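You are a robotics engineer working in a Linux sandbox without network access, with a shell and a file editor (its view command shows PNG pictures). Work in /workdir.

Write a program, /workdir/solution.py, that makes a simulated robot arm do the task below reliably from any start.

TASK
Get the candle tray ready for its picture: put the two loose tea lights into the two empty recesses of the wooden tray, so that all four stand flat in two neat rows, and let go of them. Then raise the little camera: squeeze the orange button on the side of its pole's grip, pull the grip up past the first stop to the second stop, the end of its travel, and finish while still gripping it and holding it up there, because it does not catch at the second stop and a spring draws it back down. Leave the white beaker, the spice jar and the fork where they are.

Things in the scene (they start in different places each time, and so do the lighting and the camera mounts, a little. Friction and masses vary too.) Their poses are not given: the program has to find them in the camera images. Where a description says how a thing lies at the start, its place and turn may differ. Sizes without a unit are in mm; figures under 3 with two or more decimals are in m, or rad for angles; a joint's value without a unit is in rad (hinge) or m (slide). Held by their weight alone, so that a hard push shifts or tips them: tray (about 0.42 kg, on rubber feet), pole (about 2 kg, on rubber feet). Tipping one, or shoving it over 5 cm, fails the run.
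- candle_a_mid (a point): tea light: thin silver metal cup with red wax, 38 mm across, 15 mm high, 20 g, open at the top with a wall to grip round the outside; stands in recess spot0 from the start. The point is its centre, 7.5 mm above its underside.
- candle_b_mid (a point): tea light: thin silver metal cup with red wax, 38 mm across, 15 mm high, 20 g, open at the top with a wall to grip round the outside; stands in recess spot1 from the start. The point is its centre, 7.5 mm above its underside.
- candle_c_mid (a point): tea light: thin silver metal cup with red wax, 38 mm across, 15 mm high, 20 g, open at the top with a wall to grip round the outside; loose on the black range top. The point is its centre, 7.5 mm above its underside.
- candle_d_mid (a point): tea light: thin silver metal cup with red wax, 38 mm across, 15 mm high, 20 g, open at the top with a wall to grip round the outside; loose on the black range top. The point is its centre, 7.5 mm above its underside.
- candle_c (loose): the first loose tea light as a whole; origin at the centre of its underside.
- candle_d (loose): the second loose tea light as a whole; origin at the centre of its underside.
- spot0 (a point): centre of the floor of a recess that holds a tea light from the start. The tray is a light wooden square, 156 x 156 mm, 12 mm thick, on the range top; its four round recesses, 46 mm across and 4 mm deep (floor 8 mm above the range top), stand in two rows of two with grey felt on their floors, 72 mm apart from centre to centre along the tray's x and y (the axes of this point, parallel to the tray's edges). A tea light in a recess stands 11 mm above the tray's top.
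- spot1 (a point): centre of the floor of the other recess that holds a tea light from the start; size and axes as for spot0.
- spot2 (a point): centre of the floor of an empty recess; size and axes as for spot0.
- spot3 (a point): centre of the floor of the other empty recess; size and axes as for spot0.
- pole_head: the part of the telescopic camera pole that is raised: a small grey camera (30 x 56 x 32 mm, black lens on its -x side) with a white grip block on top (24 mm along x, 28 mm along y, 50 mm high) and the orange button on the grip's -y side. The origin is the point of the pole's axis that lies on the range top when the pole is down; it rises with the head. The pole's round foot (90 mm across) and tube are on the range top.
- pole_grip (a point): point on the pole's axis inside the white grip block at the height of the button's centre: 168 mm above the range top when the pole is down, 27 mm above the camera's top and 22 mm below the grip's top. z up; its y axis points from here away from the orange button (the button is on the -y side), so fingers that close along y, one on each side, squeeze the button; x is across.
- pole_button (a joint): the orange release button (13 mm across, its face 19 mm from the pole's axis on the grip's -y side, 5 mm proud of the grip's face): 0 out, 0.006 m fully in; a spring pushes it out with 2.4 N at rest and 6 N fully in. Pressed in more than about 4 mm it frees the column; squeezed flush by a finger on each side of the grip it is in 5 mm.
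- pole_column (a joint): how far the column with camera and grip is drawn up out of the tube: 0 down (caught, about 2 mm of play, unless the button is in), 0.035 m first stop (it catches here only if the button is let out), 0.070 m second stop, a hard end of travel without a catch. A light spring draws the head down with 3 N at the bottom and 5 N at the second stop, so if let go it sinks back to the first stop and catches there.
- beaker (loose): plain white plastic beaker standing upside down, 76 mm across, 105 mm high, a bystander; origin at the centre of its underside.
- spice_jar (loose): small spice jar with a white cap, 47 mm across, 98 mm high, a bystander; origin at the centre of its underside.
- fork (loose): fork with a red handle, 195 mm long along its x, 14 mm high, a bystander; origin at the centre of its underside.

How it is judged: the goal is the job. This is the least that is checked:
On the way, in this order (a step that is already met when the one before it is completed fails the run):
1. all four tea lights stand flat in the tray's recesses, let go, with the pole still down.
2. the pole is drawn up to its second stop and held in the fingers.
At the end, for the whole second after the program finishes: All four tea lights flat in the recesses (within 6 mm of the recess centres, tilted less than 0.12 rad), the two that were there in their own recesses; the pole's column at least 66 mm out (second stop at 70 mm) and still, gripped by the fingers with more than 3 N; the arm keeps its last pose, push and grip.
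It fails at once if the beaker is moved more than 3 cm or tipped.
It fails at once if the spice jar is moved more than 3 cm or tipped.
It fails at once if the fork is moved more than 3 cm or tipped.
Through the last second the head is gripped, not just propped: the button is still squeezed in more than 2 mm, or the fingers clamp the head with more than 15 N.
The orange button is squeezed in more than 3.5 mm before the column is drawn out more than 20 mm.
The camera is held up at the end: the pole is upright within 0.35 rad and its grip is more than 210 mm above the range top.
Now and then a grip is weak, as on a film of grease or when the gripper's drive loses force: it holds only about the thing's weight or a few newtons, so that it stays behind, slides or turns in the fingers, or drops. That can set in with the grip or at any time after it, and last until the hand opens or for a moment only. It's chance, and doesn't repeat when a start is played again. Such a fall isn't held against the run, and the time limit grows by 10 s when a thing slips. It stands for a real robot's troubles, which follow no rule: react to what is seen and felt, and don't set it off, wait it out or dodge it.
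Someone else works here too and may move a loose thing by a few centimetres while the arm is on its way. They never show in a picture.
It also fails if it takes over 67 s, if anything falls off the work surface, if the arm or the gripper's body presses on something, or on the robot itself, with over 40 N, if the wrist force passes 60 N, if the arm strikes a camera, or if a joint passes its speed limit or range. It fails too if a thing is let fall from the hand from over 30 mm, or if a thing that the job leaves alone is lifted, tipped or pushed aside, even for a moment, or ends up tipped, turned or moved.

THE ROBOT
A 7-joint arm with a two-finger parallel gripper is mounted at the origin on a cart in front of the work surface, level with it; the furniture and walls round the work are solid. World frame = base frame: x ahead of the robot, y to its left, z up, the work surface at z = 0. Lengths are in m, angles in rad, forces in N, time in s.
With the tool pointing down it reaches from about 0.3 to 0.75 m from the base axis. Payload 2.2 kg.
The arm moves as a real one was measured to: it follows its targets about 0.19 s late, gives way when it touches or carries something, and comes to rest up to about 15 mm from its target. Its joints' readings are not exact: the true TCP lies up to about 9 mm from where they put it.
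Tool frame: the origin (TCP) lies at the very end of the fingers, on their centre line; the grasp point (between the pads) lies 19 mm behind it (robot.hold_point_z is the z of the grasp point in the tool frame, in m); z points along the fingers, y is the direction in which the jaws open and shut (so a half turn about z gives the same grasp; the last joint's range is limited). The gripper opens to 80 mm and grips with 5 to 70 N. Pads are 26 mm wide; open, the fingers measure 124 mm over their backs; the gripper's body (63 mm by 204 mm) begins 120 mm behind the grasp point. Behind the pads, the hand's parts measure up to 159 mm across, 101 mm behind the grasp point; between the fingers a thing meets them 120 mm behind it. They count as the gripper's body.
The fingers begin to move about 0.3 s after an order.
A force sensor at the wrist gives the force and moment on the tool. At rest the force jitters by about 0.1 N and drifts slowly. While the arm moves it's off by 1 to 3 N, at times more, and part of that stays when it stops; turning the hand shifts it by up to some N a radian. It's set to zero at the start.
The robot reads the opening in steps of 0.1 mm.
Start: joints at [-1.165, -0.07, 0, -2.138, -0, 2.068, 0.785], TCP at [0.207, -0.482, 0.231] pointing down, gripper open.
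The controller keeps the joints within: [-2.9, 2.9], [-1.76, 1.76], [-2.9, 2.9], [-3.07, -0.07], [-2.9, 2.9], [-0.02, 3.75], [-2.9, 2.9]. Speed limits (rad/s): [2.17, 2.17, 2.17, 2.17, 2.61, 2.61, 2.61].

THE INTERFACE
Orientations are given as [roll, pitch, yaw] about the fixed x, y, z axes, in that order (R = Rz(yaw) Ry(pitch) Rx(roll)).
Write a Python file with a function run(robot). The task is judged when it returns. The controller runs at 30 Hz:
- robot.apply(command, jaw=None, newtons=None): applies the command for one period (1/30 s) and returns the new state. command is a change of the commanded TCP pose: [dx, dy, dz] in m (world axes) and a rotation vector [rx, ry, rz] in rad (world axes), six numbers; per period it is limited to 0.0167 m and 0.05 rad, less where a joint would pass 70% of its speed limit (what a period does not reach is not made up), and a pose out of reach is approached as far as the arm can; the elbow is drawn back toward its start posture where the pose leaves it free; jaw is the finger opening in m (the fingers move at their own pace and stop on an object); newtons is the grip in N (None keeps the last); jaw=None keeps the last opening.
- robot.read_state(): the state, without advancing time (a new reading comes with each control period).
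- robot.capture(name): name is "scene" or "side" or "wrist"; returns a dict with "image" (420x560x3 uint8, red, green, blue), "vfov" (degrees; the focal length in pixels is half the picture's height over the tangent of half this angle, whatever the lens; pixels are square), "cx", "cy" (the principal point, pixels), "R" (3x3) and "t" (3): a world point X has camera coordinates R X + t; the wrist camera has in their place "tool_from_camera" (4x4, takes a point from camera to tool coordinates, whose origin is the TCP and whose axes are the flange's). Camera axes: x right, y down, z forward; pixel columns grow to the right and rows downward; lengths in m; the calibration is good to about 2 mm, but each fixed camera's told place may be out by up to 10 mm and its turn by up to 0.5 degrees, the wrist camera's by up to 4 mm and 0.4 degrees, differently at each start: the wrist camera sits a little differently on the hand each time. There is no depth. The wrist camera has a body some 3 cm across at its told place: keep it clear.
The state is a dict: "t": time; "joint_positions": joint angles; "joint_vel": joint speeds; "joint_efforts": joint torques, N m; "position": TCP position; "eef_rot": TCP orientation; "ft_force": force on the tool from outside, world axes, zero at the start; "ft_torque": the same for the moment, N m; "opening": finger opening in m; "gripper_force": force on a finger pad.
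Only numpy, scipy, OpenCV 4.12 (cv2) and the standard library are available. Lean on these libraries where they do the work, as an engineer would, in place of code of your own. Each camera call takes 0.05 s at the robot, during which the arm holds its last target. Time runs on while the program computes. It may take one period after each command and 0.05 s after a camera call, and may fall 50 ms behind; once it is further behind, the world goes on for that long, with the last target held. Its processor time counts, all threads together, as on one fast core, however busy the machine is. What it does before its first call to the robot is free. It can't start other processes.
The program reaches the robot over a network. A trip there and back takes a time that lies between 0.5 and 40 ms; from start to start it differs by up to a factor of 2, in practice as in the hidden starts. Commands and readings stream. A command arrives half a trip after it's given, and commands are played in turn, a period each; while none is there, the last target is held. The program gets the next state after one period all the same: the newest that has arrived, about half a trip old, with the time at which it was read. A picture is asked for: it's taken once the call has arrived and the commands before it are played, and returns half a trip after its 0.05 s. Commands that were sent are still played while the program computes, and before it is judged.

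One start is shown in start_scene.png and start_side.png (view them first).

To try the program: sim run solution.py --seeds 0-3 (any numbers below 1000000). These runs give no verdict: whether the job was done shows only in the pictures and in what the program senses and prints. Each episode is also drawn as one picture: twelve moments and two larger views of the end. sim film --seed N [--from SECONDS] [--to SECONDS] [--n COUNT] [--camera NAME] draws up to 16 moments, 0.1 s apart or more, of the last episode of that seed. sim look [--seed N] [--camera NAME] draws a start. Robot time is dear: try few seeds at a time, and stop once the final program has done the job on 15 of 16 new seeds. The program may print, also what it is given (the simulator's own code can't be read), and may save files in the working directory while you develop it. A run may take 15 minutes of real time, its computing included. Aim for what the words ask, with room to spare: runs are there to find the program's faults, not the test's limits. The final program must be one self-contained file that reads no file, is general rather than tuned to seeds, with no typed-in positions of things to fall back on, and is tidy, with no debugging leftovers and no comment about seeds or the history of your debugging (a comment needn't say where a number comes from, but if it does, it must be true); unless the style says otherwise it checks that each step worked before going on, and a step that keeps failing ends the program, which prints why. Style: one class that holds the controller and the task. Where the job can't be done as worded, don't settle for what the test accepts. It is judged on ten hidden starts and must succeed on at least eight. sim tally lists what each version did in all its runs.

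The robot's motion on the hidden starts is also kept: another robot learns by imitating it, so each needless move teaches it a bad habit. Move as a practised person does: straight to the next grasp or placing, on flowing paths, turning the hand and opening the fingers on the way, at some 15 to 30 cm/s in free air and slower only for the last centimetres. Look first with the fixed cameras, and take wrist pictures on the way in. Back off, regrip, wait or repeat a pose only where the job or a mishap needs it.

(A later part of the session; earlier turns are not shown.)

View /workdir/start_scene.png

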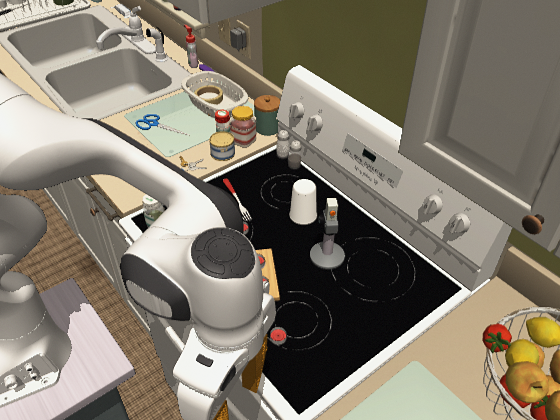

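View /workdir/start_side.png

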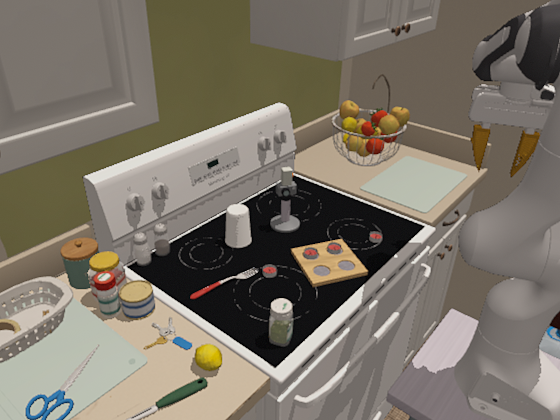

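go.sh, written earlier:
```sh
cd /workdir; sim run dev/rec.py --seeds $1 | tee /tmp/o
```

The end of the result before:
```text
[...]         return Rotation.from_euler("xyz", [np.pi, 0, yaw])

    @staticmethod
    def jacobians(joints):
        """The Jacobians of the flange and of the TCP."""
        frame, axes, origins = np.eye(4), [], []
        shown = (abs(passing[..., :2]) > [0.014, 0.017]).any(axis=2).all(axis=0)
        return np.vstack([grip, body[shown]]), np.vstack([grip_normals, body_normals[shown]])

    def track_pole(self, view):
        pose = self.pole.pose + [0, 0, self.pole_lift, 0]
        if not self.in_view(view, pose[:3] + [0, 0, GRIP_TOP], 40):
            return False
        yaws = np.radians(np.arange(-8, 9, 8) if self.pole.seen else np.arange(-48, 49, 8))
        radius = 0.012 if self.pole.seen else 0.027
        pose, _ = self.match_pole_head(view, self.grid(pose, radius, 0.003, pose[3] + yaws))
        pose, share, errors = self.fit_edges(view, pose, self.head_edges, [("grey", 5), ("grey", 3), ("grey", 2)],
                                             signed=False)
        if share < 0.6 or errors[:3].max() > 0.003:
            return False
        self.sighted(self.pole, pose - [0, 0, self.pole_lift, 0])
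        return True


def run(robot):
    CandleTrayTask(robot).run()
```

```bash
cd /workdir && sh dev/go.sh 43-44; python3 dev/stat.py 2>/dev/null; cat > dev/speed.py <<'E'
import re,pickle,numpy as np,cv2
im=np.full((600,1600,3),255,np.uint8)
for j,key in enumerate(re.findall(r'key (\w+)',open('/tmp/o').read())[:2]):
    L=pickle.load(open(f'data/run_{key}.pkl','rb'))['log'];T=np.array([l['s']['t'] for l in L]);P=np.array([l['s']['position'] for l in L]);O=np.array([l['s']['opening'] for l in L])
    v=np.linalg.norm(P[2:]-P[:-2],axis=1)/np.maximum(T[2:]-T[:-2],1e-3);y0=290+300*j
    for g in (0,.1,.2,.3): cv2.line(im,(0,int(y0-g*800)),(1600,int(y0-g*800)),(220,220,220))
    for t,y,c in((T[1:-1],v,(200,0,0)),(T,P[:,2],(0,150,0)),(T,O,(0,0,220))): cv2.polylines(im,[np.c_[t*68,y0-y*800].astype(np.int32)],False,c)
cv2.imwrite('pics/w.png',im)
E
python3 dev/speed.py
```

View /workdir/pics/w.png

```text
seed 43: ran (27.07 s, 0.35 s of it while the program computed)
  peaks (forces smoothed over 0.04 s; joint_speed as a share of its limit): {'wrist_N': 2.84, 'joint_speed': 0.38}
  printed:
    Trying again: the tea light slipped out of the fingers
    Trying again: no grasp of the pole: the wrist camera does not show it
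    Trying again: no grasp of the pole: the wrist camera does not show it
    Trying again: no grasp of the pole: the wrist camera does not show it
    Stopped: the pole keeps failing; last time no grasp of the pole: the wrist camera does not show it
    key 873c668f t 25.75
seed 44: ran (23.57 s, 0.36 s of it while the program computed)
  peaks (forces smoothed over 0.04 s; joint_speed as a share of its limit): {'wrist_N': 12.02, 'joint_speed': 0.54}
  printed:
    Done: four tea lights in the tray, camera held at the second stop.
    key c1088b58 t 22.2417
seed 43 drawn, picture: /workdir/pics/film_56_43.png
seed 44 drawn, picture: /workdir/pics/film_56_44.png
2 run
== seed 43 873c668f T 25.8
 pick   3.5s len 0.40 top 0.23 yaw  -67> -67> -67 seen ++++   stall 0.10 lift-dev  0.0 miss [ 0.2  0.2 -0.4] bias r 0.2 t-0.8 z 0.3 Fz  1.8 z [3.5 3.5] wax [] drift 4 
 place  3.2s len 0.46 top 0.07 yaw  -67> -67> -67 seen -+++   stall 0.07 lift-dev  0.3 miss [ 0.7  0.6 -0.1] bias r 0.3 t-0.7 z 0.6 Fz  0.7 z [4.8 4.7] wax [-4.5 -2.5] drift 2 
      seated off 2.2 mm
 pick   2.8s len 0.29 top 0.12 yaw  -67>  -2>  -2 seen -+++   stall 0.10 lift-dev  0.6 miss [ 0.   0.7 -0.2] bias r 0.4 t-0.0 z 0.6 Fz  1.2 z [4.2 3.7] wax [] drift 2 
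 pick   0.4s len 0.29 top 0.07 yaw   -2> -12>  -2 seen        stall 0.00 lift-dev  0.5 miss [-3.9  1.3 -5. ] bias r 0.4 t 0.3 z 0.5 Fz  2.2 z [] wax [] drift -1 the tea light slipped out of the fingers
 pick   2.0s len 0.18 top 0.12 yaw   -2>   3>   3 seen ++     stall 0.07 lift-dev  3.0 miss [0.8 0.2 0.3] bias r 0.0 t 0.8 z 0.4 Fz  0.2 z [6.2 3.4] wax [] drift 1 
 place  2.6s len 0.29 top 0.07 yaw    3> -12> -12 seen ++++   stall 0.10 lift-dev  0.9 miss [ 0.1  0.7 -0.6] bias r-0.1 t 1.6 z 0.8 Fz  3.5 z [4.9 3. ] wax [-5.7 -0.8] drift 4 
      seated off 1.5 mm
 pole   3.1s len 0.46 top 0.24 yaw  -12> -50> -50 seen ----   stall 0.83 lift-dev  1.0 miss [ 0.  -0.   0.4] bias r-0.2 t 2.1 z 1.0 Fz  0.2 z [] wax [] drift -1 the wrist camera does not show it
 pole   1.0s len 0.07 top 0.22 yaw  -50> -50> -50 seen ---    stall 0.80 lift-dev  0.0 miss [-0.1 -0.   0.1] bias r-0.2 t 1.9 z 1.3 Fz  0.1 z [] wax [] drift -1 the wrist camera does not show it
 pole   1.0s len 0.07 top 0.22 yaw  -50> -50> -50 seen ---    stall 0.80 lift-dev  0.0 miss [-0.4  0.1  0. ] bias r-0.5 t 1.8 z 1.4 Fz  0.4 z [] wax [] drift -1 the wrist camera does not show it
 pole   1.0s len 0.07 top 0.22 yaw  -50> -50> -50 seen ---    stall 0.80 lift-dev  0.0 miss [-0.3 -0.   0. ] bias r-0.9 t 1.7 z 1.4 Fz -0.1 z [] wax [] drift -1 the wrist camera does not show it
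== seed 44 c1088b58 T 22.2
 pick   3.7s len 0.46 top 0.23 yaw  -67>-112>-112 seen -+++   stall 0.07 lift-dev  0.0 miss [0.4 0.1 0. ] bias r 0.5 t-0.8 z 0.1 Fz  1.5 z [2.6 3.4] wax [] drift 2 
 place  3.1s len 0.42 top 0.07 yaw -112>-102>-102 seen --++   stall 0.07 lift-dev  0.5 miss [0.6 0.3 0.1] bias r 0.7 t-0.7 z 0.6 Fz  0.5 z [3.7 4. ] wax [-0.4  1.2] drift 1 
      seated off 1.3 mm
 pick   3.1s len 0.41 top 0.12 yaw -102> -82> -82 seen -+++   stall 0.10 lift-dev  1.2 miss [0.5 1.  0.6] bias r 1.0 t-0.3 z 0.4 Fz  1.0 z [3.2 3.5] wax [] drift 2 
 place  3.1s len 0.37 top 0.07 yaw  -82> -92> -92 seen ++++   stall 0.13 lift-dev  1.5 miss [-0.1 -0.1 -0.9] bias r 1.3 t 1.6 z 0.8 Fz  8.4 z [3.7 1.6] wax [1.8 5.1] drift 4 
      seated off 1.2 mm
 pole   3.9s len 0.48 top 0.24 yaw  -92> -40> -34 seen --++   stall 0.30 lift-dev  1.1 miss [ 0.1 -0.5  0.3] bias r 0.4 t 1.9 z 0.4 Fz  0.5 z [6.  5.3] wax [] drift 1 
      pull 2.9s width 26.3 rise 70.8 slide 8.2 end 11.8 max 15.0 Fxy [-1.  -1.5] [1.2 0. ] depth []
```

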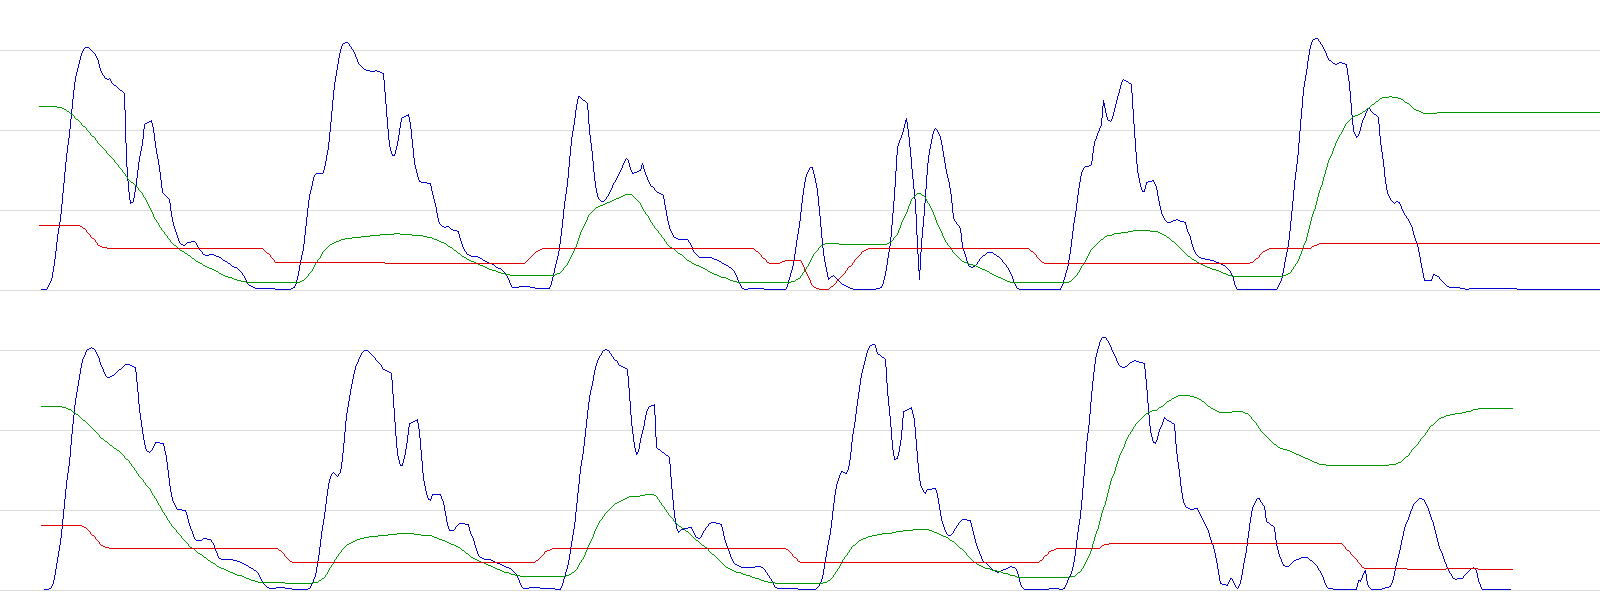

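```bash
cd /workdir && cat > dev/polefit.py <<'E'
from rel import *
import glob
np.set_printoptions(precision=1,suppress=True,linewidth=200)
tiles=[]
keys=sys.argv[1:] or [f[9:17] for f in sorted(glob.glob('data/run_*.pkl'))]
for key in keys:
    D=pickle.load(open(f'data/run_{key}.pkl','rb'));ev=D['ev'];seen=False;n=0
    for i,e in enumerate(ev):
        if e['name']=='track_pole':
            T,v=replay(D,dict(e,things=ev[i-1]['things']));T.pole.seen=seen;seen=seen or e['r'];p0=T.pole.pose.copy()
            fits=[];g=T.fit_edges
            def w(*a,**k): r=g(*a,**k);fits.append((a[1],r));return r
            T.fit_edges=w;ok=T.track_pole(v)
            if fits and n<5:
                n+=1;st,r=fits[-1];k4=[1e3,1e3,1e3,57.3]
                print(key,e['pic'],'z %.0f'%(e['pos'][2]*1e3),e['r'],ok,'prior',p0*k4,'match',st*k4,'fit',r[0]*k4,'%.2f'%r[1],r[2]*k4)
                k=4;im=cv2.resize(v.image[...,::-1],None,fx=k,fy=k,interpolation=cv2.INTER_CUBIC);im=cv2.copyMakeBorder(im,400,400,400,400,0)
                for pose,c in((r[0],(0,255,0)),):
                    px=T.project(v,T.placed(pose,T.head_edges(T.seen_from(pose,v.centre))[0]))
                    for p in px: cv2.circle(im,tuple(np.round((p+.5)*k-.5+400).astype(int).tolist()),2,c,-1)
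                c=(np.clip(px.mean(0),0,[559,419])*k+400).astype(int);im=cv2.resize(im[c[1]-380:c[1]+380,c[0]-380:c[0]+380],(560,560),interpolation=cv2.INTER_AREA);cv2.putText(im,f'{key} {e["pic"]} {ok} {r[1]:.2f}',(5,20),0,.7,(0,255,255),2);tiles.append(im)
sheet(tiles[:12],3)
E
PYTHONPATH=$PYTHONPATH:dev python3 dev/polefit.py 873c668f c1088b58; python3 dev/show.py 873c668f 10.9 12.3 3 | cut -c1-70,140-
```

View /workdir/pics/w.png

```text
873c668f 26 z 235 False False prior [ 653.7 -222.5    1.9  130. ] match [ 629.7 -246.5    1.9  114. ] fit [ 628.4 -247.6   -3.7  117.4] 0.24 [0.2 0.3 1.6 0.8]
873c668f 27 z 220 False False prior [ 653.7 -222.5    1.9  130. ] match [ 635.7 -249.5    1.9  146. ] fit [ 633.9 -250.4   -5.9  149. ] 0.15 [0.4 0.2 1.7 0.6]
873c668f 28 z 222 False False prior [ 653.7 -222.5    1.9  130. ] match [ 635.7 -249.5    1.9  146. ] fit [ 635.8 -250.3    3.6  146.1] 0.23 [0.4 0.2 1.8 0.6]
873c668f 30 z 222 False False prior [ 653.7 -222.5    1.9  130. ] match [ 635.7 -249.5    1.9  146. ] fit [ 637.4 -250.5    3.5  150.8] 0.23 [0.4 0.2 1.5 0.6]
873c668f 31 z 222 False False prior [ 653.7 -222.5    1.9  130. ] match [ 635.7 -249.5    1.9  146. ] fit [ 634.7 -250.6   -6.7  152.2] 0.18 [0.9 0.4 3.6 0.7]
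c1088b58 23 z 239 False False prior [ 657.5 -259.7    3.7  320. ] match [ 648.5 -259.7    3.7  328. ] fit [ 650.6 -259.3   15.9  331.6] 0.45 [0.1 0.1 1.1 0.6]
c1088b58 24 z 222 True True prior [ 657.5 -259.7    3.7  320. ] match [ 648.5 -256.7    3.7  328. ] fit [ 648.8 -257.6    6.   326.1] 0.86 [0.2 0.2 0.6 0.3]
c1088b58 25 z 185 True True prior [ 648.8 -257.6    6.   326.1] match [ 648.8 -257.6    6.   326.1] fit [ 649.  -257.     5.3  325.8] 0.82 [0.1 0.1 0.5 0.3]
10.92 ref [513.6 168.3   9.2  -1.7] pos [513.5 167.8   9.5] miss [ 0.1 0.0
11.02 ref [513.6 168.3   9.2  -1.7] pos [513.5 167.7   9.5] miss [ 0.10
11.12 ref [513.6 168.3   9.2  -1.7] pos [513.6 167.6   9.4] miss [ 0.1 0.0
11.22 ref [513.6 168.3   9.2  -1.7] pos [513.7 167.5   9.4] miss [-0.1 0.0
11.32 ref [513.6 168.3   9.2  -1.7] pos [513.7 167.5   9.3] miss [-0.1 15.0
11.42 ref [513.6 168.3   9.2  -1.7] pos [513.7 167.5   9.3] miss [-0.1 15.0
11.52 ref [513.6 168.3  13.9  -1.7] pos [513.7 167.5   9.2] miss [-0.1 1.8
11.62 ref [513.6 168.3  25.5  -1.7] pos [513.8 167.5   9.5] miss [-0.  0.7
11.72 ref [513.5 168.2  41.1  -1.8] pos [514.6 167.7  12.7] miss [-0.9 0.7
11.82 ref [509.6 162.2  50.8  -1.9] pos [514.2 167.7  21.8] miss [-0.8 0.0
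11.92 ref [507.1 158.1  53.4  -2. ] pos [514.1 166.7  36.1] miss [-0.5 0.0
12.02 ref [507.1 158.1  53.4  -2. ] pos [512.8 161.8  49.9] miss [-1.30.0
12.12 ref [507.1 158.1  53.4  -2. ] pos [512.  157.9  57.5] miss [-5.10.0
12.22 ref [507.1 158.1  53.4  -2. ] pos [511.  156.9  58.4] miss [-4.20.0
```

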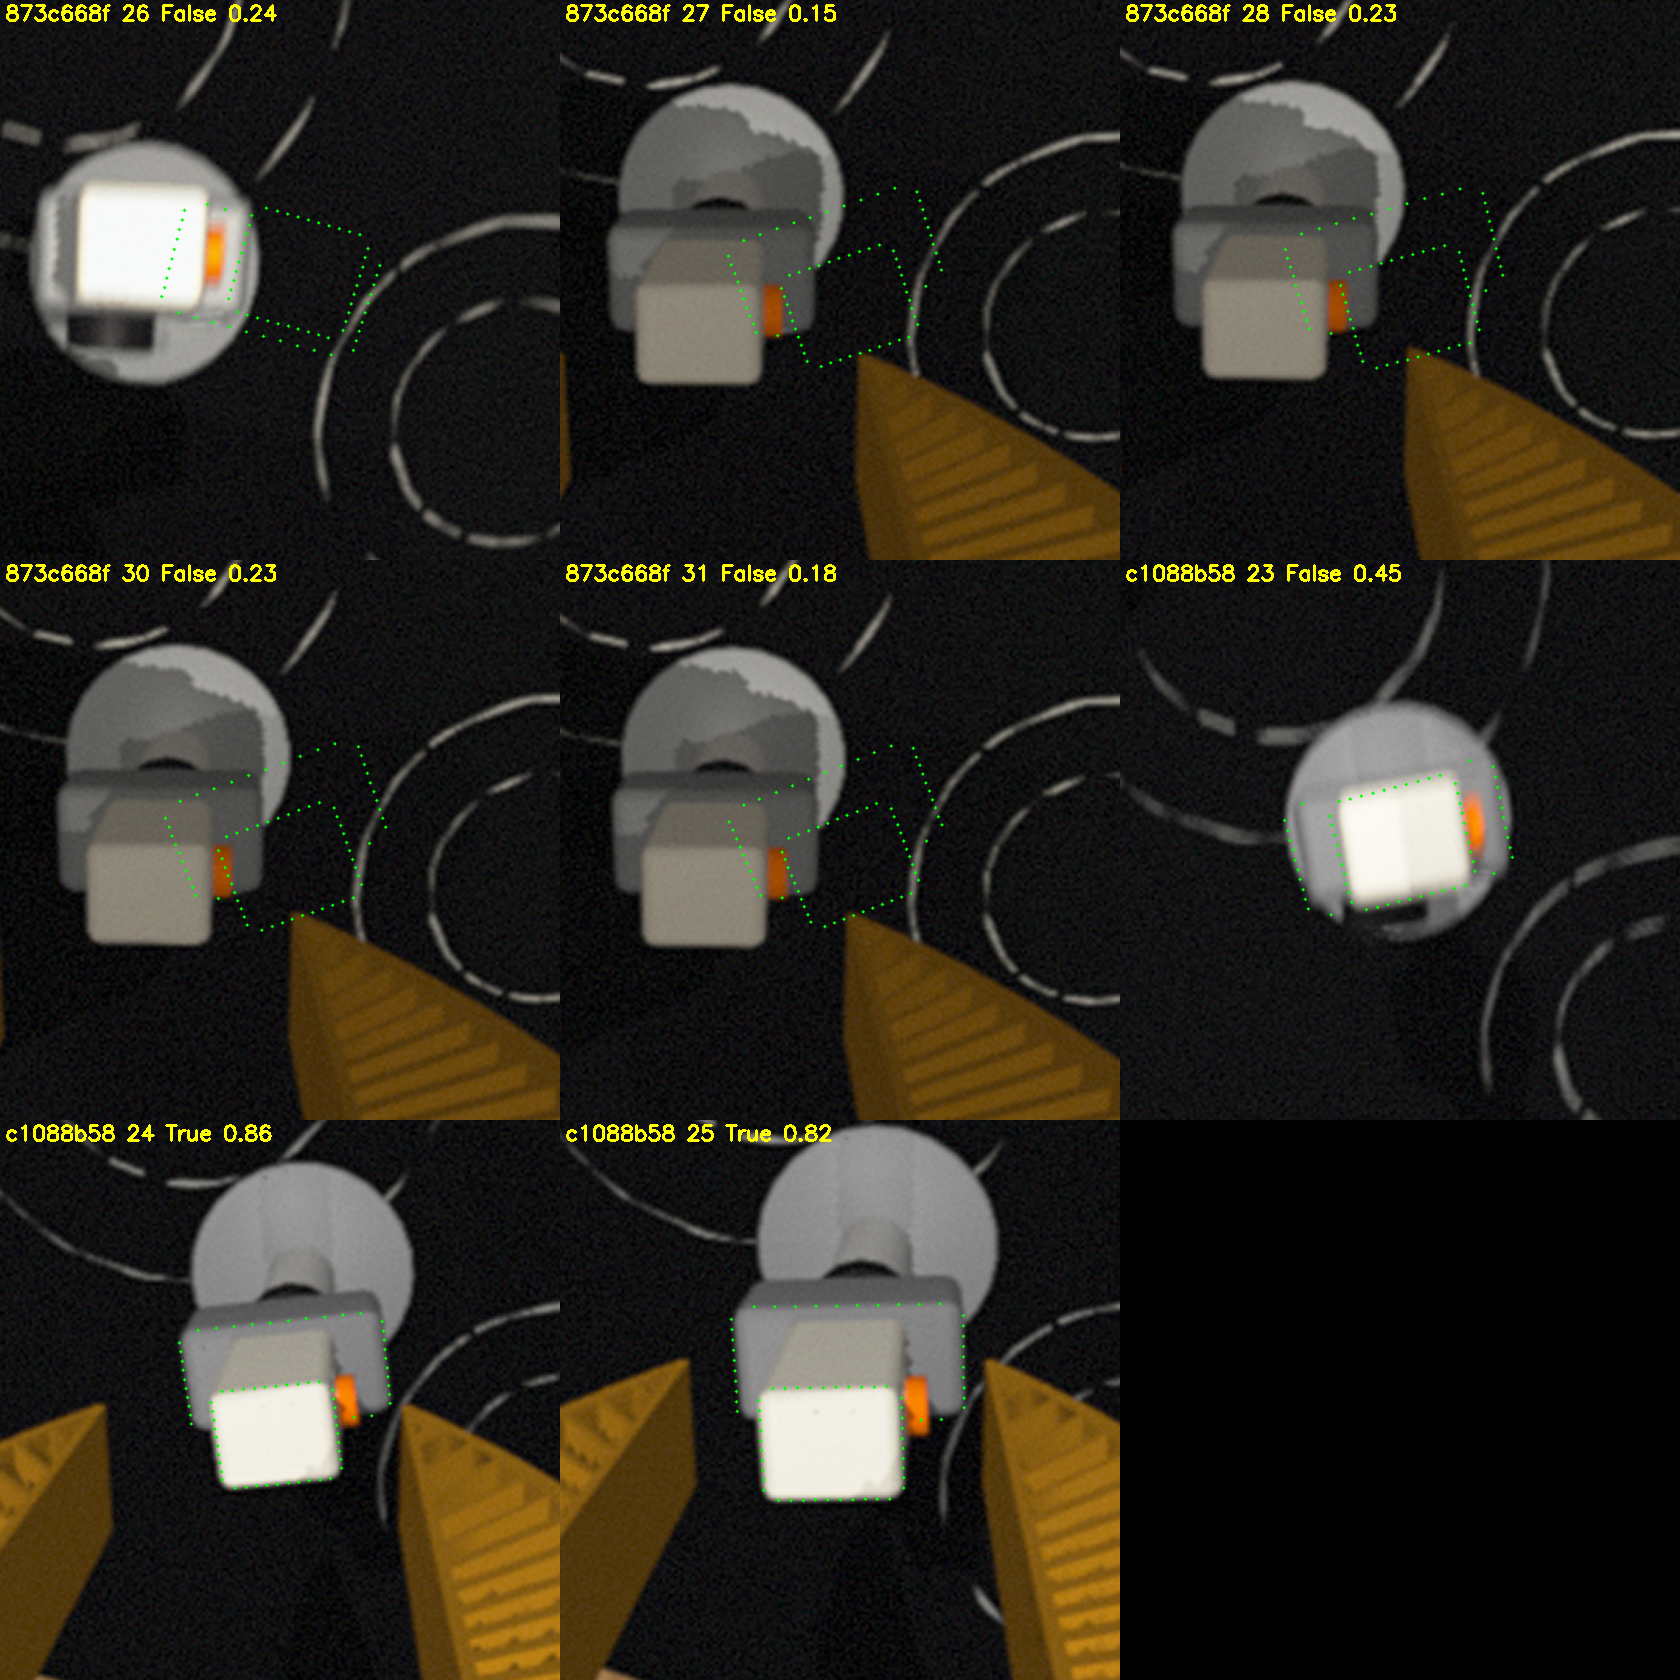

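```bash
cd /workdir && cat > dev/age.py <<'E'
import pickle,glob,numpy as np
np.set_printoptions(precision=3,suppress=True,linewidth=200)
for f in sorted(glob.glob('data/run_*.pkl')):
    D=pickle.load(open(f,'rb'));ev=D['ev'];L=D['log'];rows=[]
    for i,e in enumerate(ev):
        if e['name']=='track_tray' and e['r'] and ev[i-1]['name']=='held_candle':
            fin=[x for x in ev[i:] if x['name']=='place'][0]
            if fin['r']: continue
            p=D['pics'][e['pic']];a=L[p['n']-1]['s'];b=p['s'];v=(b['position']-a['position'])/max(b['t']-a['t'],1e-3)
            d=e['x'][:3]-fin['things'][0][1][:3];rows.append(np.r_[v,d,b['t']-a['t']])
    r=np.array(rows)
    if len(r): 
        V=r[:,:3];E=r[:,3:6];print(f[9:17],'extra age xy %.3f z %.3f'%((V[:,:2]*E[:,:2]).sum()/(V[:,:2]**2).sum(),(V[:,2]*E[:,2]).sum()/(V[:,2]**2).sum()),'gaps',r[:,6],'each',(V*E).sum(1)/(V*V).sum(1))
E
python3 dev/age.py
```

```text
3253411a extra age xy 0.021 z 0.020 gaps [0.083 0.075 0.083 0.083] each [-0.004  0.019  0.029  0.017]
53023012 extra age xy -0.002 z 0.001 gaps [0.067 0.075 0.075 0.067 0.067] each [-0.006  0.001  0.     0.003  0.003]
5cb23768 extra age xy 0.001 z 0.007 gaps [0.075 0.075 0.083 0.075 0.075] each [-0.002  0.004  0.011 -0.    -0.002]
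6a50a42a extra age xy 0.006 z 0.017 gaps [0.075 0.075 0.083 0.075] each [ 0.007  0.011  0.017 -4.307]
7f20bf50 extra age xy 0.005 z 0.007 gaps [0.083 0.075 0.083 0.083 0.075 0.083 0.083 0.075 0.083 0.083] each [-0.002 -0.01   0.001  0.006  0.006  0.013  0.014  0.006  0.015  0.01 ]
873c668f extra age xy 0.011 z 0.018 gaps [0.067 0.067 0.075 0.067 0.075 0.067 0.067] each [ 0.006 -0.003  0.004  0.017  0.014  0.021  0.01 ]
8938fa1c extra age xy -0.087 z 0.022 gaps [0.075 0.075] each [0.034 0.005]
8ad7cb7b extra age xy 0.004 z 0.012 gaps [0.067 0.075 0.067 0.075 0.067 0.067 0.075] each [ 0.    -0.008  0.     0.016  0.006  0.007  0.012]
b3d117bd extra age xy 0.007 z 0.027 gaps [0.083 0.083 0.083 0.083 0.075 0.083 0.083] each [0.004 0.016 0.019 0.028 0.005 0.02  0.017]
ba915a1b extra age xy -0.007 z -0.004 gaps [0.075 0.083 0.083 0.083 0.083 0.083 0.083 0.075 0.083] each [-0.015  0.001 -0.006 -0.01   0.001 -0.     0.013 -0.01  -0.006]
be375b2c extra age xy -0.013 z -0.009 gaps [0.067 0.067 0.067 0.067 0.067 0.067 0.075 0.067 0.067] each [-0.021 -0.011  0.002  0.    -0.024 -0.001 -0.001  0.003  0.   ]
c1088b58 extra age xy 0.014 z 0.026 gaps [0.083 0.075 0.083 0.083 0.075 0.083] each [0.006 0.003 0.013 0.021 0.016 0.029]
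db22df1f extra age xy 0.016 z 0.011 gaps [0.083 0.083 0.083 0.083 0.083 0.083 0.083 0.083] each [0.013 0.017 0.012 0.008 0.016 0.018 0.019 0.017]
fbf67cda extra age xy -0.006 z -0.019 gaps [0.067 0.075 0.067 0.067 0.067 0.067 0.067 0.075] each [-0.016 -0.011 -0.009  0.007 -0.013 -0.     0.001  0.007]
```

```bash
cd /workdir && PYTHONPATH=$PYTHONPATH:dev python3 - <<'E'
import ed
from ed import rep,between,save
rep('PICTURE_AGE = 0.05          # a picture is this much older than the reading after it','PICTURE_DELAY = 0.02        # from the last reading before a picture to its exposure')
rep('''        picture = self.robot.capture("wrist")
        self.state = self.robot.read_state()
        self.readings.append(self.state)
        states = self.readings[-6:]
''','''        picture = self.robot.capture("wrist")
        states = [self.state, self.robot.read_state()]
        self.state = states[1]
        self.readings.append(self.state)
''')
rep('self.interpolate(self.state["t"] - PICTURE_AGE,','self.interpolate(states[0]["t"] + PICTURE_DELAY,')
rep('''        yaws = np.radians(np.arange(-8, 9, 8) if self.pole.seen else np.arange(-48, 49, 8))
        radius = 0.012 if self.pole.seen else 0.027
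        pose, _ = self.match_pole_head(view, self.grid(pose, radius, 0.003, pose[3] + yaws))
''','''        if not self.pole.seen:
            pose, _ = self.match_pole_head(view, self.grid(pose, 0.028, 0.0035, np.radians(np.arange(0, 360, 12))))
        yaws = pose[3] + np.radians(np.arange(-8, 9, 4))
        pose, _ = self.match_pole_head(view, self.grid(pose, 0.012, 0.002, yaws))
''')
rep('''                next_look = max([d for d in LOOK_AT if d < distance - 0.005], default=0)
''','''                stations = LOOK_AT if sighted else LOOK_AT + (guard + 0.035,)
                next_look = max([d for d in stations if d < distance - 0.01], default=0)
''')
rep('''            last = goal[:3] + [0, 0, straight]
''','''            if span < 0.06:
                above = np.clip(start[2] - goal[2], straight + 0.01, above)
            last = goal[:3] + [0, 0, straight]
''')
save()
s=open('dev/rel.py').read()
s=s.replace("T.camera_shift=e['shift']","T.state=T.readings[-1] if T.readings else T.state;T.camera_shift=e['shift']");open('dev/rel.py','w').write(s)
s=open('dev/polefit.py').read()
s=s.replace("ok=T.track_pole(v)","import time;c0=time.process_time();ok=T.track_pole(v);c0=time.process_time()-c0").replace("r[2]*k4)","r[2]*k4,'%.0f ms'%(c0*1e3))");open('dev/polefit.py','w').write(s)
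E
OMP_NUM_THREADS=1 OPENBLAS_NUM_THREADS=1 PYTHONPATH=$PYTHONPATH:dev python3 dev/polefit.py | cut -c1-30,68-
```

```text
3253411a 38 z 241 True False ptch [ 623.9 -245.7    3.   300. ] fit [ 623.  -244.4    2.6  302.1] 0.58 [0.1 0.1 0.8 0.4] 35 ms
3253411a 39 z 216 True True prch [ 624.9 -245.3    6.1  119.2] fit [ 623.8 -244.6    4.4  121.7] 0.83 [0.1 0.2 0.7 0.4] 8 ms
3253411a 40 z 184 True True prch [ 624.1 -244.7    3.   121.5] fit [ 624.  -244.2    5.   121.6] 0.76 [0.1 0.3 0.6 0.4] 7 ms
3253411a 43 z 212 True True prch [ 621.9 -244.3   39.9  121.8] fit [ 622.2 -243.5   38.8  121.5] 0.76 [0.1 0.2 0.5 0.3] 7 ms
53023012 25 z 233 True True prch [ 688.1 -229.7   -4.1  292. ] fit [ 687.4 -230.1    7.4  293.5] 0.98 [0.1 0.1 0.6 0.3] 26 ms
53023012 26 z 216 True True prch [ 688.9 -229.6    7.1  293.5] fit [ 687.8 -229.7    4.9  293.3] 0.92 [0.1 0.2 0.6 0.4] 9 ms
53023012 27 z 185 True True prch [ 687.7 -229.5    5.2  293.4] fit [ 687.5 -228.9    4.5  294.5] 0.85 [0.1 0.2 0.5 0.4] 8 ms
5cb23768 28 z 261 True True prch [ 566.2 -273.     5.3  296. ] fit [ 566.  -269.6   10.7  294.9] 0.65 [0.1 0.5 0.8 0.6] 27 ms
5cb23768 29 z 232 True True prch [ 566.3 -272.5   11.1  295. ] fit [ 567.4 -273.3    5.7  295.9] 0.81 [0.1 0.3 0.7 0.4] 9 ms
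5cb23768 30 z 204 True True prch [ 565.4 -274.5    3.6  295.7] fit [ 567.3 -273.3    4.8  296. ] 0.67 [0.1 0.2 0.5 0.4] 8 ms
5cb23768 31 z 181 True True prch [ 565.5 -273.5    4.5  300.1] fit [ 567.7 -272.5    4.7  295.8] 0.66 [0.1 0.2 0.5 0.4] 8 ms
6a50a42a 29 z 254 True True prch [ 689.1 -221.     3.2  288. ] fit [ 690.3 -220.8    4.5  290.2] 0.82 [0.1 0.2 1.  0.4] 24 ms
6a50a42a 30 z 217 True True prch [ 690.2 -219.1    5.1  289.8] fit [ 690.4 -220.4    6.7  290.1] 0.85 [0.1 0.2 0.6 0.3] 8 ms
6a50a42a 31 z 185 True True prch [ 690.5 -220.6    6.4  290.1] fit [ 690.6 -219.6    4.9  290.6] 0.78 [0.1 0.2 0.5 0.3] 8 ms
7f20bf50 26 z 254 True True prch [ 584.1 -246.6    3.3  304. ] fit [ 584.8 -246.8   -1.7  301.4] 0.92 [0.1 0.1 0.7 0.4] 27 ms
7f20bf50 27 z 222 True True prch [ 585.4 -245.8    0.   301.3] fit [ 586.4 -248.1    8.8  301.7] 0.68 [0.1 0.3 0.7 0.5] 7 ms
7f20bf50 28 z 202 True True prch [ 586.4 -248.5    8.1  301.5] fit [ 586.8 -248.6    9.   301. ] 0.65 [0.1 0.3 0.7 0.5] 8 ms
7f20bf50 29 z 186 True True prch [ 586.7 -248.7    7.4  300.9] fit [ 586.3 -248.     6.4  301.7] 0.66 [0.1 0.3 0.6 0.4] 7 ms
873c668f 26 z 235 False False atch [ 659.2 -229.5    1.9  308. ] fit [ 658.9 -228.9    4.   309.7] 0.57 [0.1 0.1 0.8 0.4] 25 ms
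873c668f 27 z 220 False True ptch [ 657.2 -226.     1.9  308. ] fit [ 658.  -226.2    6.4  309.4] 0.85 [0.1 0.2 0.6 0.4] 23 ms
873c668f 28 z 222 False True ptch [ 657.2 -226.     1.9  308. ] fit [ 657.8 -226.3    6.3  309.2] 0.83 [0.1 0.2 0.6 0.4] 28 ms
873c668f 30 z 222 False True ptch [ 657.2 -226.     1.9  308. ] fit [ 657.8 -226.2    6.6  308.8] 0.85 [0.1 0.2 0.6 0.4] 28 ms
873c668f 31 z 222 False True ptch [ 657.2 -226.     1.9  308. ] fit [ 658.  -226.5    7.   309. ] 0.79 [0.1 0.2 0.6 0.4] 29 ms
8938fa1c 37 z 202 True True prch [ 632.3 -271.5    0.5  288. ] fit [ 633.6 -269.5    2.4  291.7] 0.79 [0.1 0.1 0.5 0.3] 25 ms
8938fa1c 38 z 204 True True prch [ 634.4 -270.2    3.5  287.8] fit [ 635.2 -271.4    5.4  292. ] 0.85 [0.1 0.3 0.6 0.4] 7 ms
8938fa1c 39 z 187 True True prch [ 635.2 -269.2    3.2  292.1] fit [ 635.2 -271.1    5.2  291.1] 0.76 [0.1 0.3 0.5 0.4] 8 ms
8938fa1c 42 z 166 True True prch [ 633.3 -269.1    5.   291.1] fit [ 633.8 -270.4    6.   291.4] 0.90 [0.1 0.2 0.4 0.3] 8 ms
8938fa1c 45 z 227 True True prch [ 635.1 -271.2   41.1  291.4] fit [ 634.7 -270.8   36.9  292.7] 0.75 [0.1 0.2 0.5 0.4] 8 ms
8ad7cb7b 29 z 214 True True prch [ 712.4 -120.2    4.4  288. ] fit [ 713.3 -119.8    6.7  288.8] 0.89 [0.1 0.1 0.4 0.3] 24 ms
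8ad7cb7b 30 z 212 True True prch [ 715.4 -122.8    7.6  284.5] fit [ 714.7 -121.6    6.7  287.4] 0.75 [0.1 0.3 0.7 0.5] 7 ms
8ad7cb7b 31 z 190 True True prch [ 714.6 -121.7    7.3  287.9] fit [ 714.6 -120.7    5.2  287.6] 0.69 [0.1 0.2 0.5 0.4] 7 ms
8ad7cb7b 34 z 167 True True prch [ 712.6 -120.7    4.9  287.5] fit [ 713.  -120.9    6.9  288.4] 0.71 [0.1 0.3 0.5 0.4] 7 ms
8ad7cb7b 37 z 229 True True prch [ 714.5 -123.6   42.3  288.3] fit [ 713.6 -120.8   38.   288.2] 0.83 [0.1 0.2 0.5 0.4] 7 ms
b3d117bd 27 z 256 True True prch [ 532.6 -252.3    6.1  112. ] fit [ 532.4 -252.7    8.3  105.8] 0.67 [0.2 0.1 1.  0.6] 25 ms
b3d117bd 28 z 219 True True prch [ 532.2 -253.5    8.3  289.1] fit [ 532.4 -252.7    5.7  286.5] 0.89 [0.1 0.2 0.6 0.4] 7 ms
b3d117bd 29 z 181 True True prch [ 532.4 -252.8    5.2  286.3] fit [ 532.2 -252.1    4.7  287.2] 0.83 [0.1 0.2 0.5 0.3] 7 ms
ba915a1b 26 z 193 True True prch [ 609.6 -258.6    3.6  304. ] fit [ 609.1 -258.     3.3  303.8] 0.82 [0.  0.2 0.4 0.3] 26 ms
ba915a1b 27 z 224 True True prch [ 609.  -260.5    5.8  303.2] fit [ 609.1 -261.1    6.   303.6] 0.87 [0.1 0.2 0.7 0.4] 10 ms
ba915a1b 28 z 201 True True prch [ 609.2 -261.4    3.6  299.5] fit [ 609.5 -261.3    5.6  302.9] 0.89 [0.1 0.2 0.6 0.4] 7 ms
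ba915a1b 29 z 181 True True prch [ 609.5 -261.3    4.3  302.9] fit [ 609.5 -261.2    4.2  303.3] 0.82 [0.1 0.2 0.4 0.3] 8 ms
be375b2c 27 z 231 True True prch [ 552.8 -186.6    6.2  280. ] fit [ 554.6 -187.2    2.3  278. ] 0.79 [0.1 0.3 0.7 0.4] 24 ms
be375b2c 28 z 200 True True prch [ 552.5 -187.1    2.8  281.8] fit [ 554.3 -185.9    2.5  276.9] 0.86 [0.1 0.2 0.6 0.4] 8 ms
be375b2c 29 z 181 True True prch [ 552.3 -185.8    3.1  277. ] fit [ 554.1 -185.1    3.2  277.1] 0.79 [0.1 0.2 0.5 0.4] 8 ms
c1088b58 23 z 239 False False atch [ 647.  -257.7    3.7  328. ] fit [ 648.7 -257.3   15.2  331.6] 0.44 [0.1 0.1 1.1 0.6] 26 ms
c1088b58 24 z 222 True True prch [ 649.  -256.2    3.7  328. ] fit [ 648.8 -257.5    6.2  326.1] 0.86 [0.2 0.2 0.6 0.4] 24 ms
c1088b58 25 z 185 True True prch [ 648.8 -257.6    6.   326.1] fit [ 649.2 -257.     6.4  325.7] 0.82 [0.1 0.1 0.5 0.3] 7 ms
db22df1f 26 z 259 False True ptch [ 545.2 -360.1    7.1  292. ] fit [ 546.8 -358.7    9.7  293.5] 0.81 [0.1 0.1 0.9 0.6] 24 ms
db22df1f 27 z 236 True True prch [ 547.2 -360.1    7.1  296. ] fit [ 546.7 -359.6    3.3  295.7] 0.85 [0.1 0.2 0.7 0.4] 24 ms
db22df1f 28 z 197 True True prch [ 546.6 -357.8    2.8  295.7] fit [ 546.8 -358.5    2.   295.3] 0.76 [0.1 0.2 0.6 0.4] 8 ms
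db22df1f 29 z 179 True True prch [ 546.7 -356.6    1.2  299.5] fit [ 546.9 -358.     2.   296.8] 0.68 [0.1 0.2 0.5 0.4] 10 ms
fbf67cda 23 z 242 True True prch [ 549.4 -305.8    1.5  304. ] fit [ 551.7 -304.5    4.6  304.4] 0.84 [0.1 0.1 0.8 0.4] 31 ms
fbf67cda 24 z 210 True True prch [ 551.5 -301.9    4.4  304.3] fit [ 552.2 -303.2    4.9  304.5] 0.80 [0.2 0.2 0.7 0.4] 9 ms
fbf67cda 25 z 186 True True prch [ 552.1 -303.4    3.8  303.9] fit [ 552.2 -302.9    3.1  303.9] 0.86 [0.1 0.2 0.5 0.3] 11 ms
```

```bash
cd /workdir && PYTHONPATH=$PYTHONPATH:dev python3 - <<'E'
import ed
from ed import rep,between,save
rep('if share < 0.6 or errors[:3].max() > 0.003:','if share < 0.45 or errors[:3].max() > 0.003:')
rep('''            # If even a still picture does not show the tray, go by its last sighting
            if not self.track_tray(view) and (self.pace > 0.005 or not self.tray.seen):
''','''            if not (self.track_tray(view) or self.last_sighting_will_do(self.tray)):
''')
rep('''            return grasp_pose(goal[3]) if self.track_pole(view) else None
''','''            return grasp_pose(goal[3]) if self.track_pole(view) or self.last_sighting_will_do(self.pole) else None
''')
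rep('''    def shift_map(self, shift):
''','''    def last_sighting_will_do(self, thing):
        """Once even a picture from rest has failed, another would be no better."""
        return thing.seen and self.pace < 0.005

    def shift_map(self, shift):
''')
save()
E
OMP_NUM_THREADS=1 OPENBLAS_NUM_THREADS=1 PYTHONPATH=$PYTHONPATH:dev python3 dev/loop.py solution; awk 'length>120{print FILENAME": "FNR": "length}' solution.py; sh dev/go.sh 45-47; python3 dev/stat.py 2>/dev/null
```

```text
solution
   insert, max-after, final, z-under, z-final, time, lift-dev, cmd-jerk, fail
   rms [0.69 0.93 0.52 0.31 0.3  2.9  1.53 0.74 0.  ] 
   max [1.67 1.8  1.8  0.53 0.88 4.73 4.52 1.32 0.  ]
seed 45: ran (35.22 s, 0.3 s of it while the program computed)
  peaks (forces smoothed over 0.04 s; joint_speed as a share of its limit): {'wrist_N': 5.67, 'joint_speed': 0.56}
  printed:
    Trying again: the tea light slipped out of the fingers
    Trying again: the tea light is not flat in its recess
    Trying again: the tea light is not flat in its recess
    Trying again: no grasp of the tea light: the wrist camera does not show it
    Stopped: the tea lights keep failing; last time no grasp of the tea light: the hand met something on the way down
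    key 7d64456f t 33.9
seed 46: ran (29.68 s, 0.32 s of it while the program computed)
  peaks (forces smoothed over 0.04 s; joint_speed as a share of its limit): {'wrist_N': 8.1, 'joint_speed': 0.38}
  printed:
    Trying again: no grasp of the pole: the hand does not settle on its goal
    Trying again: no grasp of the pole: the hand does not settle on its goal
    Trying again: no grasp of the pole: the hand does not settle on its goal
    Stopped: the pole keeps failing; last time no grasp of the pole: the hand does not settle on its goal
    key e7bfa92a t 28.3667
seed 47: ran (33.63 s, 0.32 s of it while the program computed)
  peaks (forces smoothed over 0.04 s; joint_speed as a share of its limit): {'wrist_N': 4.99, 'joint_speed': 0.66}
  printed:
    Trying again: the tea light slipped out of the fingers
    Trying again: the tea light is not where it was let go
    Trying again: the tea light is not where it was let go
    Trying again: no grasp of the tea light: the fingers closed to 0 mm
    Stopped: the tea lights keep failing; last time no grasp of the tea light: the fingers closed to 0 mm
    key 5b2aaf9d t 32.3167
seed 45 drawn, picture: /workdir/pics/film_59_45.png
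seed 46 drawn, picture: /workdir/pics/film_59_46.png
seed 47 drawn, picture: /workdir/pics/film_59_47.png
3 run
== seed 45 7d64456f T 33.9
 pick   4.9s len 0.81 top 0.23 yaw  -67> -67> -67 seen -+++   stall 0.07 lift-dev  0.0 miss [0.3 0.8 0.6] bias r 0.3 t-1.0 z 0.3 Fz  0.3 z [3.9 3.5] wax [] drift 2 
 pick   0.4s len 0.30 top 0.07 yaw  -67> -42> -66 seen        stall 0.00 lift-dev  1.0 miss [-3.8  2.4 -4.9] bias r 0.6 t-0.4 z 0.6 Fz  2.3 z [] wax [] drift -1 the tea light slipped out of the fingers
 pick   1.2s len 0.05 top 0.05 yaw  -66> -66> -66 seen ++     stall 0.10 lift-dev  0.0 miss [0.7 0.3 0.2] bias r 1.2 t-0.0 z 0.3 Fz  0.5 z [3.9 3.5] wax [] drift 0 
 place  2.6s len 0.30 top 0.07 yaw  -66> -41> -41 seen -+++   stall 0.10 lift-dev  0.4 miss [0.4 0.6 0. ] bias r 0.9 t 1.5 z 0.8 Fz  0.5 z [5.1 4.2] wax [-3.2  0.9] drift 1 
      seated off 1.0 mm
 pick   3.1s len 0.44 top 0.12 yaw  -41> -51> -51 seen ++++   stall 0.10 lift-dev  1.1 miss [ 0.4  0.3 -0.3] bias r 1.2 t 0.7 z 0.7 Fz  0.6 z [4.7 4.2] wax [] drift 3 
 place  3.2s len 0.45 top 0.07 yaw  -51> -51> -51 seen ++++   stall 0.10 lift-dev  1.0 miss [ 0.7  0.1 -0.5] bias r 0.9 t 1.9 z 0.9 Fz  2.4 z [3.9 2.9] wax [-2.7 -0.6] drift 2 
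 pick   2.4s len 0.01 top 0.02 yaw  -51> -51> -51 seen +      stall 1.93 lift-dev  0.0 miss [-2.  -0.1 -0.9] bias r-6.4 t-5.1 z-1.9 Fz  4.9 z [11.1] wax [13.2] drift 0 
 place  2.6s len 0.01 top 0.02 yaw  -51> -51> -51 seen +      stall 1.97 lift-dev  0.0 miss [1.1 0.  0.5] bias r-1.9 t 0.7 z-1.9 Fz  0.1 z [3.3] wax [-3.6] drift 0 
 pick   2.8s len 0.29 top 0.13 yaw  -51>   4>   4 seen -----  stall 0.83 lift-dev  0.0 miss [-0.3  0.3  3.1] bias r-0.6 t 0.6 z-0.3 Fz  0.2 z [] wax [] drift -1 the wrist camera does not show it
 pick   4.3s len 0.26 top 0.16 yaw    4> 149> 134 seen -++    stall 0.17 lift-dev  0.9 miss [-0.7 -5.  -3.3] bias r 0.0 t-1.0 z-0.0 Fz  2.0 z [2.1 2.1] wax [63.4 32.8] drift 12 the hand met something on the way down
== seed 46 e7bfa92a T 28.4
 pick   3.6s len 0.43 top 0.23 yaw  -67> -67> -67 seen ++++   stall 0.10 lift-dev  0.0 miss [ 0.4 -0.3 -0.2] bias r 1.1 t-0.9 z 0.5 Fz  1.9 z [4.2 3.6] wax [] drift 3 
 place  3.1s len 0.42 top 0.07 yaw  -67> -67> -67 seen -+++   stall 0.10 lift-dev  0.1 miss [ 0.8  1.4 -0.2] bias r 0.4 t-1.2 z 0.8 Fz  0.8 z [5.9 5.4] wax [-6.1 -3.9] drift 2 
      seated off 3.3 mm
 pick   2.5s len 0.29 top 0.12 yaw  -67> -67> -67 seen ++++   stall 0.10 lift-dev  0.7 miss [ 0.1  0.8 -0.2] bias r 0.8 t-0.4 z 0.8 Fz  2.1 z [3.8 4. ] wax [] drift 2 
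 place  2.9s len 0.29 top 0.07 yaw  -67> -67> -67 seen ++++   stall 0.23 lift-dev  0.3 miss [-0.5  0.6 -0.3] bias r 1.2 t 2.2 z 0.9 Fz 12.6 z [ 5.4 -0.2] wax [-5.1 -0.5] drift 3 
      seated off 1.3 mm
 pole   5.2s len 0.55 top 0.24 yaw  -67> -60> -63 seen -+++   stall 2.50 lift-dev  1.6 miss [-2.8 -7.4 -0.2] bias r 1.5 t-16.1 z-12.2 Fz  0.6 z [4.2 4.7] wax [] drift 1 the hand does not settle on its goal
 pole   2.6s len 0.03 top 0.19 yaw  -63> -63> -64 seen +      stall 2.50 lift-dev  0.0 miss [-1.8 -8.  -0.1] bias r-3.4 t-18.6 z-14.6 Fz  0.3 z [4.8] wax [] drift 0 the hand does not settle on its goal
 pole   2.6s len 0.03 top 0.19 yaw  -64> -63> -64 seen +      stall 2.47 lift-dev  0.0 miss [-1.2 -7.9  0. ] bias r-6.5 t-20.2 z-14.3 Fz  0.4 z [5.1] wax [] drift 0 the hand does not settle on its goal
 pole   2.6s len 0.03 top 0.19 yaw  -64> -64> -63 seen +      stall 2.47 lift-dev  0.0 miss [-1.  -8.1  0.2] bias r-6.5 t-20.2 z-13.7 Fz  0.2 z [5.4] wax [] drift 0 the hand does not settle on its goal
== seed 47 5b2aaf9d T 32.3
 pick   3.8s len 0.49 top 0.23 yaw  -67>-132>-132 seen -+++   stall 0.10 lift-dev  0.0 miss [ 0.7  0.1 -0.2] bias r 0.7 t-1.1 z 0.3 Fz  1.9 z [3.3 3.4] wax [] drift 1 
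 pick   0.5s len 0.37 top 0.07 yaw -132>-107>-131 seen        stall 0.00 lift-dev  0.7 miss [-3.9  2.5 -4. ] bias r 1.2 t-0.9 z 0.4 Fz  1.8 z [] wax [] drift -1 the tea light slipped out of the fingers
 pick   1.4s len 0.06 top 0.05 yaw -131>-131>-131 seen ++     stall 0.10 lift-dev  0.0 miss [ 0.7 -0.2  0.1] bias r 1.3 t-0.7 z 0.2 Fz  0.3 z [4.4 2.8] wax [] drift 0 
 place  2.9s len 0.36 top 0.07 yaw -131> -96> -96 seen -+++   stall 0.10 lift-dev  0.5 miss [ 0.3  0.1 -0.2] bias r 1.3 t-0.9 z 0.8 Fz  0.1 z [4.  3.4] wax [-1.4  1.6] drift 2 
      seated off 1.3 mm
 pick   3.2s len 0.38 top 0.12 yaw  -96> -11> -11 seen ++++   stall 0.10 lift-dev  0.2 miss [-0.   0.7 -0.3] bias r 0.5 t-0.4 z 0.8 Fz  0.5 z [2.6 2.4] wax [] drift 5 
 place  2.8s len 0.32 top 0.07 yaw  -11> -11> -11 seen ++++   stall 0.10 lift-dev  0.6 miss [ 0.6  0.7 -0.1] bias r-0.1 t 1.3 z 0.9 Fz  1.2 z [6.1 4.7] wax [-3.6 -0.2] drift 3 
 pick   2.0s len 0.00 top 0.02 yaw  -11> -11> -11 seen +      stall 1.73 lift-dev  0.0 miss [ 0.2  1.  -0.1] bias r-0.7 t-2.3 z 0.6 Fz  1.0 z [13.] wax [13.] drift 0 
 place  0.8s len 0.00 top 0.02 yaw  -11> -11> -11 seen +      stall 0.53 lift-dev  0.0 miss [-0.2  2.   0. ] bias r-0.7 t-0.8 z 0.6 Fz  0.9 z [5.] wax [-5.7] drift 0 
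 pick   3.2s len 0.30 top 0.13 yaw  -11>  54>  49 seen --++   stall 0.07 lift-dev  0.0 miss [ 0.   0.1 -0.3] bias r 0.2 t-0.3 z 0.1 Fz  0.8 z [6.9 6.9] wax [67.6 34.2] drift 7 
 pick   1.6s len 0.11 top 0.06 yaw   49>  59>  59 seen +      stall 0.07 lift-dev  1.3 miss [ 0.4 -1.3 -0.6] bias r-0.5 t-0.3 z-0.0 Fz  0.4 z [16.8] wax [] drift 0
```

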